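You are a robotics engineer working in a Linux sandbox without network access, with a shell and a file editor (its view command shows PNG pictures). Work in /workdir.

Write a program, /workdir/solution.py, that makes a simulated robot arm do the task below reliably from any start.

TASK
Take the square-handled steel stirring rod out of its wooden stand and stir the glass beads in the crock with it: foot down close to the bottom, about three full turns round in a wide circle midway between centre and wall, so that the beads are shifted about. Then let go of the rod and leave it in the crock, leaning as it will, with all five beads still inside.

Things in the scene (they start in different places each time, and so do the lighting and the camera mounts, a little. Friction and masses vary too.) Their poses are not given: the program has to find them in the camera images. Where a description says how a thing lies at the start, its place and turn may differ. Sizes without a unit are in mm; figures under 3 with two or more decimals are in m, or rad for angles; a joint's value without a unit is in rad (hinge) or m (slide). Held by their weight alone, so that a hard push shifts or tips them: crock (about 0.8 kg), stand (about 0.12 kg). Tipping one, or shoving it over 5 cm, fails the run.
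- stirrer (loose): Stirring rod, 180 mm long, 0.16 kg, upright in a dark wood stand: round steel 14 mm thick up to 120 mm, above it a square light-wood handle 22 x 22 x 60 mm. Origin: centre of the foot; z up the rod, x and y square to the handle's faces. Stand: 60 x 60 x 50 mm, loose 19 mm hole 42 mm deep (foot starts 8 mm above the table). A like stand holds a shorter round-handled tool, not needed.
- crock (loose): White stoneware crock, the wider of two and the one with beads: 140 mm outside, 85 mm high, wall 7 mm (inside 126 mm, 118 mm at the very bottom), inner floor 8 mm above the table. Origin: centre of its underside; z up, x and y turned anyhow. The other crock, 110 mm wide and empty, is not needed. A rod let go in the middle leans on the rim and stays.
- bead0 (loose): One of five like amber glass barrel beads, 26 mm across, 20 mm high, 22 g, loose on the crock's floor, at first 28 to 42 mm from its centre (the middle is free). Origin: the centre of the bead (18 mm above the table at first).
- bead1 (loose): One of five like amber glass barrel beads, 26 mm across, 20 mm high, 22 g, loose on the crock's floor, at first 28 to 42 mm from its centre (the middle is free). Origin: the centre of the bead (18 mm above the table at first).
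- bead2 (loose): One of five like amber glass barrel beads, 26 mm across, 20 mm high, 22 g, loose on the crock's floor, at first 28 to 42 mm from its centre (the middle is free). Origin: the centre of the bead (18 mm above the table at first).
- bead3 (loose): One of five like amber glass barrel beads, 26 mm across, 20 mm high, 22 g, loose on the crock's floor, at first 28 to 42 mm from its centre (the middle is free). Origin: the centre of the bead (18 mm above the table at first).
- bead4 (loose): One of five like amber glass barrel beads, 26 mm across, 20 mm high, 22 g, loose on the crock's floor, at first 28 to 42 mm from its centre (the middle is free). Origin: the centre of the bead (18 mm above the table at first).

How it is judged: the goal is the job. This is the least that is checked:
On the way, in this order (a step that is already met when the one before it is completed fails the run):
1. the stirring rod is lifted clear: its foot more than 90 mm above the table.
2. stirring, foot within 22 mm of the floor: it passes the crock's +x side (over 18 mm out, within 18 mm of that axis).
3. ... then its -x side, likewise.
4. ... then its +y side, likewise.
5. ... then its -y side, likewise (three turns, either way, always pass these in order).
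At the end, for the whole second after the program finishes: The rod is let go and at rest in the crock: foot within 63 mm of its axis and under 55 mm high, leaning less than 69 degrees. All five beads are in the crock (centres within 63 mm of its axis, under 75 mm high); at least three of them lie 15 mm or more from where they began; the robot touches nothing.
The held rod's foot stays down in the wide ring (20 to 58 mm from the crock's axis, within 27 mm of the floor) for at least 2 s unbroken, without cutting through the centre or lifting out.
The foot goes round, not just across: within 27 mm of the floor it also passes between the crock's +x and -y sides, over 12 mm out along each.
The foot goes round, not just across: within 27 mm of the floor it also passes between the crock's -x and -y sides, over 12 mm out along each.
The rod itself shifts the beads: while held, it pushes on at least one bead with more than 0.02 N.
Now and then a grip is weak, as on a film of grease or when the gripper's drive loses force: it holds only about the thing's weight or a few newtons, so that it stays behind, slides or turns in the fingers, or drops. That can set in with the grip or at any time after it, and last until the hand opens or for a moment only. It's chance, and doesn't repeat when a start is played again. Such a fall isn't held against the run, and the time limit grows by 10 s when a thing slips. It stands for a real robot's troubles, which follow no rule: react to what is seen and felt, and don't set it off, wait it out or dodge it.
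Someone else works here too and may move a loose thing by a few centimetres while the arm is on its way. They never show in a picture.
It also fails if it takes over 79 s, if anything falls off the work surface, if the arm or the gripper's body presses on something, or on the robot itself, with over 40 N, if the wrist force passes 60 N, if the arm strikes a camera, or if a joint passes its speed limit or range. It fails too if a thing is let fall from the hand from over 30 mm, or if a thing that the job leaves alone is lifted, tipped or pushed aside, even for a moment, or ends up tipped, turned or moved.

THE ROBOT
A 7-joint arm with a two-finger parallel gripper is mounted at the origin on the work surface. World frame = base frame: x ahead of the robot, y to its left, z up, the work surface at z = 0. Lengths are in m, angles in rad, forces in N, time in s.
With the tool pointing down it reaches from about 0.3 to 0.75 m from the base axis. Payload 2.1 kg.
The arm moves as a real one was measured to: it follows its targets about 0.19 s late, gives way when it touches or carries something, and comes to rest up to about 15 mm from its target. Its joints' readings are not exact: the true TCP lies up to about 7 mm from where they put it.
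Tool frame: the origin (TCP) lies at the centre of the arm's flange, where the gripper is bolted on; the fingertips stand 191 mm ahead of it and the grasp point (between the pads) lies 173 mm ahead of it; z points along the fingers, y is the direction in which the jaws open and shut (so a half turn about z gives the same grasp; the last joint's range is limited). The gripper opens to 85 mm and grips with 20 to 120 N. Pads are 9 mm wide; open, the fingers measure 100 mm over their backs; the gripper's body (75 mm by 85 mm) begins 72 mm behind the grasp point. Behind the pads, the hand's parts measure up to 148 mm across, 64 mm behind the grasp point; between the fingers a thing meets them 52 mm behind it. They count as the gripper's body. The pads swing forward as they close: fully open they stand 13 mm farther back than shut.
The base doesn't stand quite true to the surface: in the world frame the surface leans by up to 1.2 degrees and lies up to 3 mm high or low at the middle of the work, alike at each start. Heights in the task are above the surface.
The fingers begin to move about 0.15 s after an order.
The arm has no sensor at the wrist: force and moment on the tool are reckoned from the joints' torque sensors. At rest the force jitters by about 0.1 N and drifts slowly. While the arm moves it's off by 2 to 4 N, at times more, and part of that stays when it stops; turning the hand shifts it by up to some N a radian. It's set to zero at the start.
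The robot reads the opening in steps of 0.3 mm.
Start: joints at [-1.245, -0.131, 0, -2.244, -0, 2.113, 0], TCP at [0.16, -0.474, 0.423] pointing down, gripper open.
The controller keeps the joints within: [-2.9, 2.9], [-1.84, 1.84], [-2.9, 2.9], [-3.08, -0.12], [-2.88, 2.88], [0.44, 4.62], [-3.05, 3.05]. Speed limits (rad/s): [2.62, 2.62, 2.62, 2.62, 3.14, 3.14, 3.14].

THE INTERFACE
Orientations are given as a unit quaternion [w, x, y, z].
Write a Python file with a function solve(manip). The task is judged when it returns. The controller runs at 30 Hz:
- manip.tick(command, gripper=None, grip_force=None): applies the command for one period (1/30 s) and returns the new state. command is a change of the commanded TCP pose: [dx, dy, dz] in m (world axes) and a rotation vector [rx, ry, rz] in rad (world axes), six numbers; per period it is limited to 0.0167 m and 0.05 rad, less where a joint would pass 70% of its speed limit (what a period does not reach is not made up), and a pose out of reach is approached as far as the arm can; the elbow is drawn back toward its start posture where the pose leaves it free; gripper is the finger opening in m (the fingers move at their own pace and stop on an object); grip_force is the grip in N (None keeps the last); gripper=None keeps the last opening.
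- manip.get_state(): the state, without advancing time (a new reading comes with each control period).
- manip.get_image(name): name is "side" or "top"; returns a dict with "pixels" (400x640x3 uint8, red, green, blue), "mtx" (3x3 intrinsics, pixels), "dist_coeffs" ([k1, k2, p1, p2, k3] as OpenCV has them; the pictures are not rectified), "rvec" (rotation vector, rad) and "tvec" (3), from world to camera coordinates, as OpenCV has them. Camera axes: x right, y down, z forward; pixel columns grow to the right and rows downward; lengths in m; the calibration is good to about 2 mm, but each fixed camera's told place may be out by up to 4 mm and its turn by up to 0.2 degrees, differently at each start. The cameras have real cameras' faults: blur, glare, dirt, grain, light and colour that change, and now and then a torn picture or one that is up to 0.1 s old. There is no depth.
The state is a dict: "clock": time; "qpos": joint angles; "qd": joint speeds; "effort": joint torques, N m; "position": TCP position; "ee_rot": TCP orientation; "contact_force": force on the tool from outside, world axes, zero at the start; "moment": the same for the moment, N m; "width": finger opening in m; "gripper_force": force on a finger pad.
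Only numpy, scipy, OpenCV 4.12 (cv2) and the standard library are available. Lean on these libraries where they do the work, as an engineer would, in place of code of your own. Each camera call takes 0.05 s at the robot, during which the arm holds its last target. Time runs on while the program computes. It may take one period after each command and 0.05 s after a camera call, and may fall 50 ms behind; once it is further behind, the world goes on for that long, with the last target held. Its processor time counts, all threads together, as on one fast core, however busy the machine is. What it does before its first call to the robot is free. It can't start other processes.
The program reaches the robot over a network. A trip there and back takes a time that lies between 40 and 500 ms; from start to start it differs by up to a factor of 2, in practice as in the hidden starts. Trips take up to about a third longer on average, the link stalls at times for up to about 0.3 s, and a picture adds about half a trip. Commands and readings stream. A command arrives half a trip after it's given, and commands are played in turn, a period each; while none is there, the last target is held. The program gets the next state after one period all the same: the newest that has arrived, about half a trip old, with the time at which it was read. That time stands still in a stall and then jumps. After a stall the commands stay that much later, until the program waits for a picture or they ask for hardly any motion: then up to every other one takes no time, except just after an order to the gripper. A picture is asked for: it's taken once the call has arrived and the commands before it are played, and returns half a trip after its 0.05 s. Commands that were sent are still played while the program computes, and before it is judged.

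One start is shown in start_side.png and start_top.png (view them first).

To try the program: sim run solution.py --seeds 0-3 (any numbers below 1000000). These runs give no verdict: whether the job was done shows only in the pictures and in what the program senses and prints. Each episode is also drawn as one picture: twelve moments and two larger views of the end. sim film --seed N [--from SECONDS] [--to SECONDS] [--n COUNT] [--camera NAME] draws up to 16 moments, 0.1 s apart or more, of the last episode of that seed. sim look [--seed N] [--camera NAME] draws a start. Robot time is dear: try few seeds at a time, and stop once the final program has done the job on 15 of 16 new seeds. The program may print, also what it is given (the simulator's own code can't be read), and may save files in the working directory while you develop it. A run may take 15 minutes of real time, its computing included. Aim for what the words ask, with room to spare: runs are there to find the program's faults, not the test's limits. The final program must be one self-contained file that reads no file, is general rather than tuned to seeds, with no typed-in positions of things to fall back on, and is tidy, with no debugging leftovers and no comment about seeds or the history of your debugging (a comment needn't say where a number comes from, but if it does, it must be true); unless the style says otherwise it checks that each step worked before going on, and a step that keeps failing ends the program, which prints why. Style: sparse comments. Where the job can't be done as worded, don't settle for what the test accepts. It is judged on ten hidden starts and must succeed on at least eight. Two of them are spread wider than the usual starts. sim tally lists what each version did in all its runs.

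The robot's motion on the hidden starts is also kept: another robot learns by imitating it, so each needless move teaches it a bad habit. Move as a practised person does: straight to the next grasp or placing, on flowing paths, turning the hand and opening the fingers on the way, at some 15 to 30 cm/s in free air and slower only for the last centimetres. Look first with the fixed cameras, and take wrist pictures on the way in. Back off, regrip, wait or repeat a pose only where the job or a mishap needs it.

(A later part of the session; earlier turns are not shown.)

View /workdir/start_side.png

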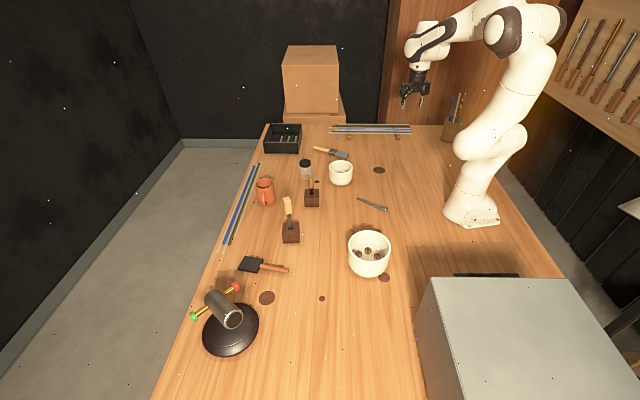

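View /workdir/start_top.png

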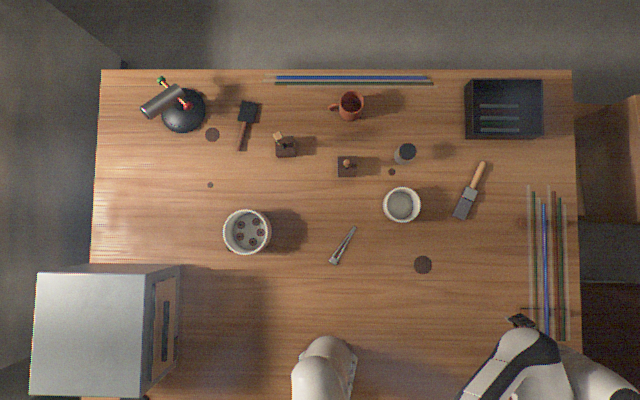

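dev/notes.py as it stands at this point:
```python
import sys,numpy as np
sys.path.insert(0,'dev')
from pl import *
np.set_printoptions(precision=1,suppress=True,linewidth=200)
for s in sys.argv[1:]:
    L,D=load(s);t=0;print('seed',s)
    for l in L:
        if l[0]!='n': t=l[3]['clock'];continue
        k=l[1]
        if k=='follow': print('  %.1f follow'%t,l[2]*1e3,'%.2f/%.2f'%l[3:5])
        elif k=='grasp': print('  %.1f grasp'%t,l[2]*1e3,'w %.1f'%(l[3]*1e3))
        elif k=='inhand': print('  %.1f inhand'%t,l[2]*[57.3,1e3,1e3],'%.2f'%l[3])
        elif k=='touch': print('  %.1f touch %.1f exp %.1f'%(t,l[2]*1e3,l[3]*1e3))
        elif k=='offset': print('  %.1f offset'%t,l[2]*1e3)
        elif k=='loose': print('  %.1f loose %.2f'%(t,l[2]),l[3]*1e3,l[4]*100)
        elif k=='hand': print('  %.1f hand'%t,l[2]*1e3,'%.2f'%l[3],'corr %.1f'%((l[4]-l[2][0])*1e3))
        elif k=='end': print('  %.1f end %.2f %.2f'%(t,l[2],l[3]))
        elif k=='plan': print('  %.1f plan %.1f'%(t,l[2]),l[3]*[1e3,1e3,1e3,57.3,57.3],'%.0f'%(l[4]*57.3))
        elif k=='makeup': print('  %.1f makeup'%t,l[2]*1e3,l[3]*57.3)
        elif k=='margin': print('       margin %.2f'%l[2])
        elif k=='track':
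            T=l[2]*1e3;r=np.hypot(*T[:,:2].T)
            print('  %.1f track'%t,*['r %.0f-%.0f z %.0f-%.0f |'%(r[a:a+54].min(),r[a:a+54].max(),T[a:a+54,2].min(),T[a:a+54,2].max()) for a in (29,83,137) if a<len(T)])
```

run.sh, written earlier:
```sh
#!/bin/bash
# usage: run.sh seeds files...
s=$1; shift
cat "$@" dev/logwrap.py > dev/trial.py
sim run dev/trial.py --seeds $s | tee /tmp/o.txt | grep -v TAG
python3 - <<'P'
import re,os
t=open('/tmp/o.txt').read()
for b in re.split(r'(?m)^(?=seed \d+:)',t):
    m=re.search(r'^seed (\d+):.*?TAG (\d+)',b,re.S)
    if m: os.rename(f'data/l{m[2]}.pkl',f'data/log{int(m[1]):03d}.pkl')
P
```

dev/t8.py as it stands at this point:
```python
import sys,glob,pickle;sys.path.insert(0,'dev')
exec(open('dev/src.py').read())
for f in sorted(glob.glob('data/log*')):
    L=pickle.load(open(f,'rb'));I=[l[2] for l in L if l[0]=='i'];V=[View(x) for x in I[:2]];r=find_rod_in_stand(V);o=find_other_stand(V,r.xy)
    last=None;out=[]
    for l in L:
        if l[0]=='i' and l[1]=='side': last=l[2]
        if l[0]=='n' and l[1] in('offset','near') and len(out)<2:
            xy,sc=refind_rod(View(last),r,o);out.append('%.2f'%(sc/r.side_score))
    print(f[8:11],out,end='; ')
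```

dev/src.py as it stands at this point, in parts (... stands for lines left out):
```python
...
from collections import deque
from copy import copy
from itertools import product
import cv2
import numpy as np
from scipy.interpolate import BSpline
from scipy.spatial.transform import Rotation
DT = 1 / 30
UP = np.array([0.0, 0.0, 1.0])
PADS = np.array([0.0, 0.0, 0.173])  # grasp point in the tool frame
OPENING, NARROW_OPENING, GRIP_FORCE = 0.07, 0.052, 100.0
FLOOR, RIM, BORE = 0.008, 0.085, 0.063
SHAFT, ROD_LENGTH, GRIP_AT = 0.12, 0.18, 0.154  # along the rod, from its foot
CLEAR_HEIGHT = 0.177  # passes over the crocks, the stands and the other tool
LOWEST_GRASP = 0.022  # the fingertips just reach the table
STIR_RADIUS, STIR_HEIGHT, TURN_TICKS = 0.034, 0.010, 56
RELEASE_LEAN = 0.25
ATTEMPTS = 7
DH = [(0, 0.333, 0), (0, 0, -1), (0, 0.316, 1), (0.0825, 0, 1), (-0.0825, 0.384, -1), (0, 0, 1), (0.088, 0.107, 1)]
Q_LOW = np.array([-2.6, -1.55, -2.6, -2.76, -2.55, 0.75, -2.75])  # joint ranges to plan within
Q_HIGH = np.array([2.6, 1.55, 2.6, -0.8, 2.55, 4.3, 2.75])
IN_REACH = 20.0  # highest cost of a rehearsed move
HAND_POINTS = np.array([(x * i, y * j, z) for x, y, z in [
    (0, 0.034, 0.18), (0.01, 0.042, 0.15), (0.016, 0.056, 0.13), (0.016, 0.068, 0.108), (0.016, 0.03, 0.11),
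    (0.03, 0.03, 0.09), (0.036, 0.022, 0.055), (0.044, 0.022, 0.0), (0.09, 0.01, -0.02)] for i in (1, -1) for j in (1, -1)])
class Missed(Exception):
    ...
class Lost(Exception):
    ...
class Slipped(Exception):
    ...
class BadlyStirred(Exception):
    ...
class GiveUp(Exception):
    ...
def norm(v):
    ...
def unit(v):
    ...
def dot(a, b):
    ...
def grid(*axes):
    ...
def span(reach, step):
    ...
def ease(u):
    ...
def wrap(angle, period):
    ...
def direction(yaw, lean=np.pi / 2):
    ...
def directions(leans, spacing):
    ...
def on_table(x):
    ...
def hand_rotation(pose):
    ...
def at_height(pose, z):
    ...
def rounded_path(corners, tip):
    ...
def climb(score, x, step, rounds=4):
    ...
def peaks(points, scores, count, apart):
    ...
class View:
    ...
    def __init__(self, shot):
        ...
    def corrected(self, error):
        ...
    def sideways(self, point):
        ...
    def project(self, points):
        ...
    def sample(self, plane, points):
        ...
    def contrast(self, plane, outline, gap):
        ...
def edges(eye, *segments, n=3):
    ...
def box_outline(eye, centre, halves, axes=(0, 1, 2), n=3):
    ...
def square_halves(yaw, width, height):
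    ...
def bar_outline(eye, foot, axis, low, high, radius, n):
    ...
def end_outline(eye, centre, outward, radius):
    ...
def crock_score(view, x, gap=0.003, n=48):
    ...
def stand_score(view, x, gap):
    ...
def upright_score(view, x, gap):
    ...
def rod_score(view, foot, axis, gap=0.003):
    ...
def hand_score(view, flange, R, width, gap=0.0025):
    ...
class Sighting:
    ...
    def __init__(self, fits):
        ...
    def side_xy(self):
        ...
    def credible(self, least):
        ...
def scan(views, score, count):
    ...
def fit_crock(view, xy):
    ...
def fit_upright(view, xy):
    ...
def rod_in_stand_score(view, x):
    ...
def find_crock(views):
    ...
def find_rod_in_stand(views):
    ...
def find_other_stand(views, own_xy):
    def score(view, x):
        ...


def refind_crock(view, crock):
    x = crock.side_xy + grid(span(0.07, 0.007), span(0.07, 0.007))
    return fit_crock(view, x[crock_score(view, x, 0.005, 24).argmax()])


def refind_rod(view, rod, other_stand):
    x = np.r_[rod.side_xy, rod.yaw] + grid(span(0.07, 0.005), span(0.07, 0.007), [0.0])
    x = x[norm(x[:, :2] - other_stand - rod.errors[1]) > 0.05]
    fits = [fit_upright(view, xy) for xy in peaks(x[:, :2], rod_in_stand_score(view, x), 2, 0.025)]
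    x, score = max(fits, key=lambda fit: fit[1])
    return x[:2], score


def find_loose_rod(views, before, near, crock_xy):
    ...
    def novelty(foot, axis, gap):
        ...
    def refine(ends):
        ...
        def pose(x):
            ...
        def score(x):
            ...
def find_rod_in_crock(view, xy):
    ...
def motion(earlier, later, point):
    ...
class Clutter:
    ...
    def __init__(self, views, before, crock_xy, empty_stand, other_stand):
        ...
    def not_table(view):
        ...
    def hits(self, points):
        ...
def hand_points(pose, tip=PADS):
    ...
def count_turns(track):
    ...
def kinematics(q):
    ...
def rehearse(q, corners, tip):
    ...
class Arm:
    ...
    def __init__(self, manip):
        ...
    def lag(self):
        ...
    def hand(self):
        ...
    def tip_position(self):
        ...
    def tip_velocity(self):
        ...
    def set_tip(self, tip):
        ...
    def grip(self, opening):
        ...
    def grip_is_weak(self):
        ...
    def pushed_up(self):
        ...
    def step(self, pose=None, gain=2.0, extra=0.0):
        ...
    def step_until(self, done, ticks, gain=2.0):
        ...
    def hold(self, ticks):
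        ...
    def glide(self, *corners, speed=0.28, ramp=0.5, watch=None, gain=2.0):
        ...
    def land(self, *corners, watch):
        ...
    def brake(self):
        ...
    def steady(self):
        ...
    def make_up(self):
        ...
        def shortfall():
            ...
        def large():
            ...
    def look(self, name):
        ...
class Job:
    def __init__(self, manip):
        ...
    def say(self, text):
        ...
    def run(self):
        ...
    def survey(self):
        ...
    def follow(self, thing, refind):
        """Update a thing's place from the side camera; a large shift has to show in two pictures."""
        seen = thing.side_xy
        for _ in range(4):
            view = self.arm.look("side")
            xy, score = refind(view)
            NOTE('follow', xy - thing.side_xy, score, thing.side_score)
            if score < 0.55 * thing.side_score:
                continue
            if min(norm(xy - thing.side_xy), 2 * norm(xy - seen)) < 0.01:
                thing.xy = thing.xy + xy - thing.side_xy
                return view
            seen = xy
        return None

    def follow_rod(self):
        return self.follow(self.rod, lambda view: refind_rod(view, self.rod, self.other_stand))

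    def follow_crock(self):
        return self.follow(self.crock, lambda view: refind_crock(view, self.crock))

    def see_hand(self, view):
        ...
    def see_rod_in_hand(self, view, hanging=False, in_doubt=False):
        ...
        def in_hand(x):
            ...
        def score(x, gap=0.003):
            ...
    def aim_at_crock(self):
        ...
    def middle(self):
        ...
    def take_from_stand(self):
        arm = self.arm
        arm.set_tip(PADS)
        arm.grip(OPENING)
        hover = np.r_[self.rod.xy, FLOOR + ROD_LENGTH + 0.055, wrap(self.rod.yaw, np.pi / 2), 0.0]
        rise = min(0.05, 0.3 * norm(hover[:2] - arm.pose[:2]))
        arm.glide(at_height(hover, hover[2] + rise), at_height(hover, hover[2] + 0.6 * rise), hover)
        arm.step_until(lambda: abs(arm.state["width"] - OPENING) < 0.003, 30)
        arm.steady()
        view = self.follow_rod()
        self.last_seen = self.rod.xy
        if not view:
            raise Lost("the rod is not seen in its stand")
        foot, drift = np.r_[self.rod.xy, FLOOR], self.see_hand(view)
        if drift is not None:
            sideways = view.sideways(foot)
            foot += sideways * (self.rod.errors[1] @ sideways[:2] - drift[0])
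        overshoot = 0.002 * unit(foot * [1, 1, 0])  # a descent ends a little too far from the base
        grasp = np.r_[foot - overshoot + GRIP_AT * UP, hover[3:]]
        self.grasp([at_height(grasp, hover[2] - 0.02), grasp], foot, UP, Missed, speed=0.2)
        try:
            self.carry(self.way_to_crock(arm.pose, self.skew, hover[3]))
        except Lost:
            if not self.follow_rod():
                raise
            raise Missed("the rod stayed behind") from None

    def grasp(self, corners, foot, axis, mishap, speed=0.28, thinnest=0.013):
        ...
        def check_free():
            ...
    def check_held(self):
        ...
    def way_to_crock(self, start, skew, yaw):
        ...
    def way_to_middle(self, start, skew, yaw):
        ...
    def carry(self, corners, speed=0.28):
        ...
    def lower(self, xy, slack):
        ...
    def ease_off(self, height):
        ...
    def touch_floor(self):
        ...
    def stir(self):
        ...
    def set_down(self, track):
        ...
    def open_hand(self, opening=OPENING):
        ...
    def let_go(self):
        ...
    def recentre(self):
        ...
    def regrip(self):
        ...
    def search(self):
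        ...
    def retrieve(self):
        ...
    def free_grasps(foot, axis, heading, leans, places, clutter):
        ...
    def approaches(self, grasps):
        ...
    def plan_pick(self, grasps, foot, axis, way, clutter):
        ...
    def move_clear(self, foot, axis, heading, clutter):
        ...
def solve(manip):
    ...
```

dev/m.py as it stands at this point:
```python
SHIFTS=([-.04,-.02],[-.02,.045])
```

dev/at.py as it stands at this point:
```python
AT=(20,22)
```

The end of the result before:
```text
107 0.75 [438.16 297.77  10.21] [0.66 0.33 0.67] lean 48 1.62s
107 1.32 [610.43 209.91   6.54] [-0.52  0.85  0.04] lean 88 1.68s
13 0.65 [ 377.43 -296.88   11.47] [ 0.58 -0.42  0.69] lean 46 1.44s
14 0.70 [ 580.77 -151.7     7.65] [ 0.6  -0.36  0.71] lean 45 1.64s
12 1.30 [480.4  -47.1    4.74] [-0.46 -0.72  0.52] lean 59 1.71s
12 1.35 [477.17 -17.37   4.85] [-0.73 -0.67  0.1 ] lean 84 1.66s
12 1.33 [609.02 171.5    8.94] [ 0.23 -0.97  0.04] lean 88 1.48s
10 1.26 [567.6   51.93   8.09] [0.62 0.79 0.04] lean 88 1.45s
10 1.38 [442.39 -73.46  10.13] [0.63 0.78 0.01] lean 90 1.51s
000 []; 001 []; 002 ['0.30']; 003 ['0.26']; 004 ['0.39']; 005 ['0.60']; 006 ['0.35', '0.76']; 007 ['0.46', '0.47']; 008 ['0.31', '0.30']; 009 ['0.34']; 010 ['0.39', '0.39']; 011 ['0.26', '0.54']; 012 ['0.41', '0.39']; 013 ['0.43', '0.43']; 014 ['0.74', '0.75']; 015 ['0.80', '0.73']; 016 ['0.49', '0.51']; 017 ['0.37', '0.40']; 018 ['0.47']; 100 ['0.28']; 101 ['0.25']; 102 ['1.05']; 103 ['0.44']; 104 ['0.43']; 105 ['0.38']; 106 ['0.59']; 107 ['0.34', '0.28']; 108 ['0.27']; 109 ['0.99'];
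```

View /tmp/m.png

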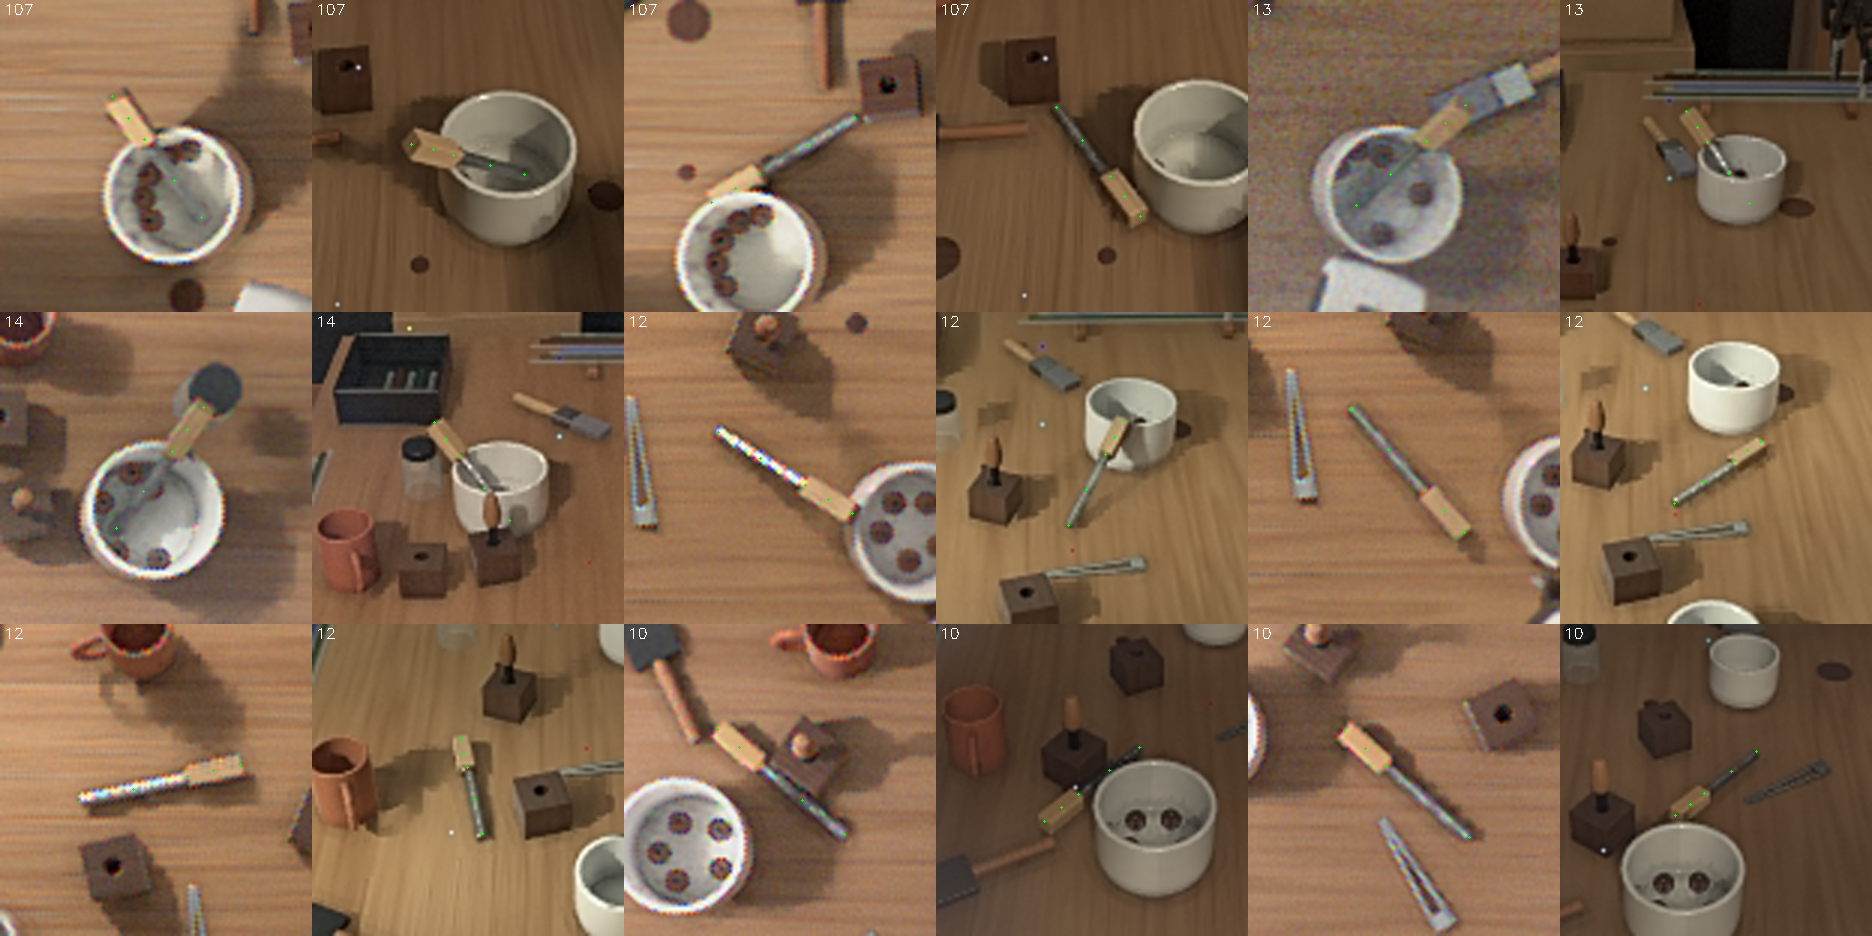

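```bash
cd /workdir; python3 - <<'E'
s=open('dev/src.py').read()
def rep(a,b,n=1):
    global s
    assert s.count(a)==n,a
    s=s.replace(a,b)
rep("def refind_rod(view, rod, other_stand):\n    x = np.r_[rod.side_xy, rod.yaw] + grid(span(0.07, 0.005), span(0.07, 0.007), [0.0])","def refind_rod(view, rod, other_stand, reach):\n    x = np.r_[rod.side_xy, rod.yaw] + grid(span(reach, 0.005), span(reach, 0.007), [0.0])")
rep("rod.errors[1]) > 0.05]","rod.errors[1]) > min(0.05, norm(rod.xy - other_stand))]")
rep("    def follow_rod(self):","    def follow_rod(self, reach):")
rep("refind_rod(view, self.rod, self.other_stand))","refind_rod(view, self.rod, self.other_stand, reach))")
rep("view = self.follow_rod()","view = self.follow_rod(0.07 if self.last_seen is None else 0.02)")
rep("if not self.follow_rod():","if not self.follow_rod(0.02):")
rep("score < 0.55 * thing.side_score","score < 0.62 * thing.side_score")
open('dev/src.py','w').write(s)
E
sed -i 's/refind_rod(View(last),r,o)/refind_rod(View(last),r,o,.02)/' dev/t8.py; OMP_NUM_THREADS=1 python3 dev/t8.py; echo
echo "SHIFTS=([-.04,-.02],[-.02,.045])" > dev/m.py; dev/run.sh 107 dev/src.py dev/m.py dev/h_move.py | grep -v -e printed
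echo "AT=(20,22)" > dev/at.py; dev/run.sh 109 dev/src.py dev/at.py dev/h_drop.py | grep -v -e printed
echo "AT=(22,62)" > dev/at.py; dev/run.sh 12 dev/src.py dev/at.py dev/h_drop.py | grep -v -e printed
echo "MODE='moment';AT=70;DUR=8;WIDTH=.0235" > dev/m.py; dev/run.sh 18 dev/src.py dev/m.py dev/h_crock.py | grep -v -e printed
python3 dev/notes.py 107 109 12 18
```

```text
000 []; 001 []; 002 ['0.18']; 003 ['0.26']; 004 ['0.30']; 005 ['0.41']; 006 ['0.35', '0.41']; 007 ['0.38', '0.36']; 008 ['0.24', '0.20']; 009 ['0.34']; 010 ['0.19', '0.20']; 011 ['0.26', '0.42']; 012 ['0.41', '0.39']; 013 ['0.41', '0.41']; 014 ['0.51', '0.48']; 015 ['0.28', '0.34']; 016 ['0.41', '0.34']; 017 ['0.25', '0.25']; 018 ['0.28']; 100 ['0.29']; 101 ['0.21']; 102 ['1.05']; 103 ['0.27']; 104 ['0.43']; 105 ['0.34']; 106 ['0.59']; 107 ['0.22', '0.21']; 108 ['0.26']; 109 ['0.99']; 
seed 107: ran (23.24 s, 0.23 s of it while the program computed)
  peaks (forces smoothed over 0.04 s; joint_speed as a share of its limit): {'wrist_N': 6.09, 'joint_speed': 0.32}
      0.3 s  rod at [0.631 0.172], crock at [0.494 0.332]
    INJECT belief shift [-0.04, -0.02] [-0.02, 0.045]
     19.6 s  stirred 3.2 turns; the crock moved 3 mm
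     21.9 s  the rod is at rest in the crock
seed 107 drawn, picture: /workdir/pics/film_146_107.png
1 run
seed 109: ran (33.64 s, 1.22 s of it while the program computed)
  peaks (forces smoothed over 0.04 s; joint_speed as a share of its limit): {'wrist_N': 5.0, 'joint_speed': 0.51}
      0.3 s  rod at [0.545 0.161], crock at [ 0.584 -0.335]
    INJECT drop 20 6.2917
      7.8 s  the rod has left the fingers
     10.8 s  rod found with its foot at [0.545 0.167], leaning 61 degrees
     30.1 s  stirred 3.1 turns; the crock moved 1 mm
     32.3 s  the rod is at rest in the crock
seed 109 drawn, picture: /workdir/pics/film_147_109.png
1 run
seed 12: ran (30.71 s, 1.32 s of it while the program computed)
  peaks (forces smoothed over 0.04 s; joint_speed as a share of its limit): {'wrist_N': 7.9, 'joint_speed': 0.33}
      0.3 s  rod at [0.532 0.136], crock at [ 0.379 -0.251]
    INJECT drop 45 6.8917
      8.3 s  the rod has left the fingers
     10.9 s  rod found with its foot at [ 0.473 -0.051], leaning 57 degrees
     27.3 s  stirred 3.1 turns; the crock moved 1 mm
     29.4 s  the rod is at rest in the crock
seed 12 drawn, picture: /workdir/pics/film_148_12.png
1 run
seed 18: ran (21.71 s, 0.2 s of it while the program computed)
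  peaks (forces smoothed over 0.04 s; joint_speed as a share of its limit): {'wrist_N': 5.95, 'joint_speed': 0.33}
      0.3 s  rod at [ 0.565 -0.141], crock at [ 0.464 -0.343]
    INJECT moment 12.8167
     18.1 s  stirred 3.1 turns; the crock moved 1 mm
     20.4 s  the rod is at rest in the crock
seed 18 drawn, picture: /workdir/pics/film_149_18.png
1 run
seed 107
  4.6 follow [40. 20.] 0.65/0.66
  4.7 follow [40. 20.] 0.65/0.66
  4.7 hand [3. 2.] 0.41 corr -3.2
  6.5 grasp [-3.3 -2.3  2.6] w 20.8
  9.2 follow [ 20. -45.] 1.08/1.12
  9.3 follow [ 20. -45.] 1.07/1.12
  9.3 hand [2. 4.] 0.43 corr -1.6
  9.3 inhand [-5. 14.  4.] 0.27
       margin 0.02
  9.3 offset [ 0.4 -0. ]
  11.7 touch 6.0 exp 8.0
  18.4 track r 29-46 z 7-17 | r 30-39 z 9-13 | r 30-36 z 9-12 |
  19.2 touch 5.9 exp 6.0
  19.6 follow [-3.   1.5] 1.02/1.12
  19.6 hand [2. 4.] 0.37 corr -1.8
  19.6 inhand [ 0.7  2.  -3.5] 0.27
       margin 0.02
  21.9 end 0.57 0.02
seed 109
  4.3 follow [0.  0.5] 0.58/0.59
  4.3 hand [5. 2.] 0.43 corr -5.1
  5.8 grasp [-2.2 -1.1 -0.6] w 20.0
  7.3 follow [ 2.5 36. ] 0.17/0.59
  7.5 follow [-6.5 -8.5] 0.23/0.59
  7.7 follow [-6.5 -8.5] 0.23/0.59
  7.8 follow [-6.5 -7.5] 0.23/0.59
  10.8 loose 0.72 [544.7 167.    4.3] [-64.5  58.7  48.9]
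  15.7 grasp [ 2.4 -3.1  0.4] w 19.7
  20.1 follow [1.  1.5] 0.76/0.79
  20.1 hand [8. 0.] 0.35 corr -7.9
  20.1 inhand [10.7  8.   1.5] 0.41
       margin 0.27
  20.1 offset [8.5 0.3]
  22.2 touch 9.5 exp 8.0
  28.9 track r 26-43 z 5-18 | r 28-41 z 7-13 | r 31-37 z 9-12 |
  29.7 touch 9.7 exp 9.5
  30.1 follow [ 0.5 -0.5] 0.71/0.79
  30.1 hand [10. -4.] 0.29 corr -9.8
  30.1 inhand [ 1.8 -3.   0.5] 0.38
       margin 0.01
  32.3 end 0.66 0.01
seed 12
  4.1 follow [ 0.  -0.5] 0.54/0.55
  4.1 hand [0. 6.] 0.46 corr -0.6
  5.6 grasp [-2.2 -0.2 -0.1] w 20.0
  7.9 follow [-15.5  32. ] 0.22/0.55
  8.0 follow [-15.   18.5] 0.20/0.55
  8.2 follow [ 5. -4.] 0.22/0.55
  8.3 follow [ 6.  -0.5] 0.22/0.55
  10.9 loose 1.28 [472.6 -50.7   3.7] [-36.3 -75.1  55.1]
  15.4 grasp [ 0.7 -2.6 -2.1] w 19.5
  18.1 follow [-0.5 -1.5] 0.86/0.84
  18.1 hand [-5.  2.] 0.18 corr 4.3
  18.1 inhand [1.8 2.  4. ] 0.51
       margin 0.02
  18.1 offset [ 2.2 -0.3]
  19.5 touch 11.8 exp 8.0
  26.2 track r 28-35 z 6-12 | r 29-35 z 7-12 | r 32-38 z 9-11 |
  26.9 touch 11.8 exp 11.8
  27.3 follow [1. 1.] 0.85/0.84
  27.3 hand [-2.  4.] 0.34 corr 1.3
  27.3 inhand [ 0. -1.  1.] 0.29
       margin 0.00
  29.4 end 0.55 0.04
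seed 18
  3.9 follow [0. 0.] 0.52/0.51
  3.9 hand [3. 0.] 0.36 corr -4.2
  6.1 grasp [-0.9 -1.7  1.2] w 20.0
  8.8 follow [0.  2.5] 0.68/0.66
  8.8 hand [ 1. -4.] 0.29 corr -2.1
  8.8 inhand [0.  0.  3.5] 0.32
       margin 0.00
  8.8 offset [ 4.8 -0.2]
  10.5 touch 8.3 exp 8.0
  17.2 track r 30-43 z 5-16 | r 30-39 z 10-12 | r 31-37 z 10-11 |
  17.7 touch 18.9 exp 8.3
  18.1 follow [ 0.5 -0.5] 0.67/0.66
  18.1 hand [ 0. -2.] 0.23 corr -1.1
  18.1 inhand [-3.6  4.  -3.5] 0.25
       margin 0.04
  20.4 end 0.41 0.06
```

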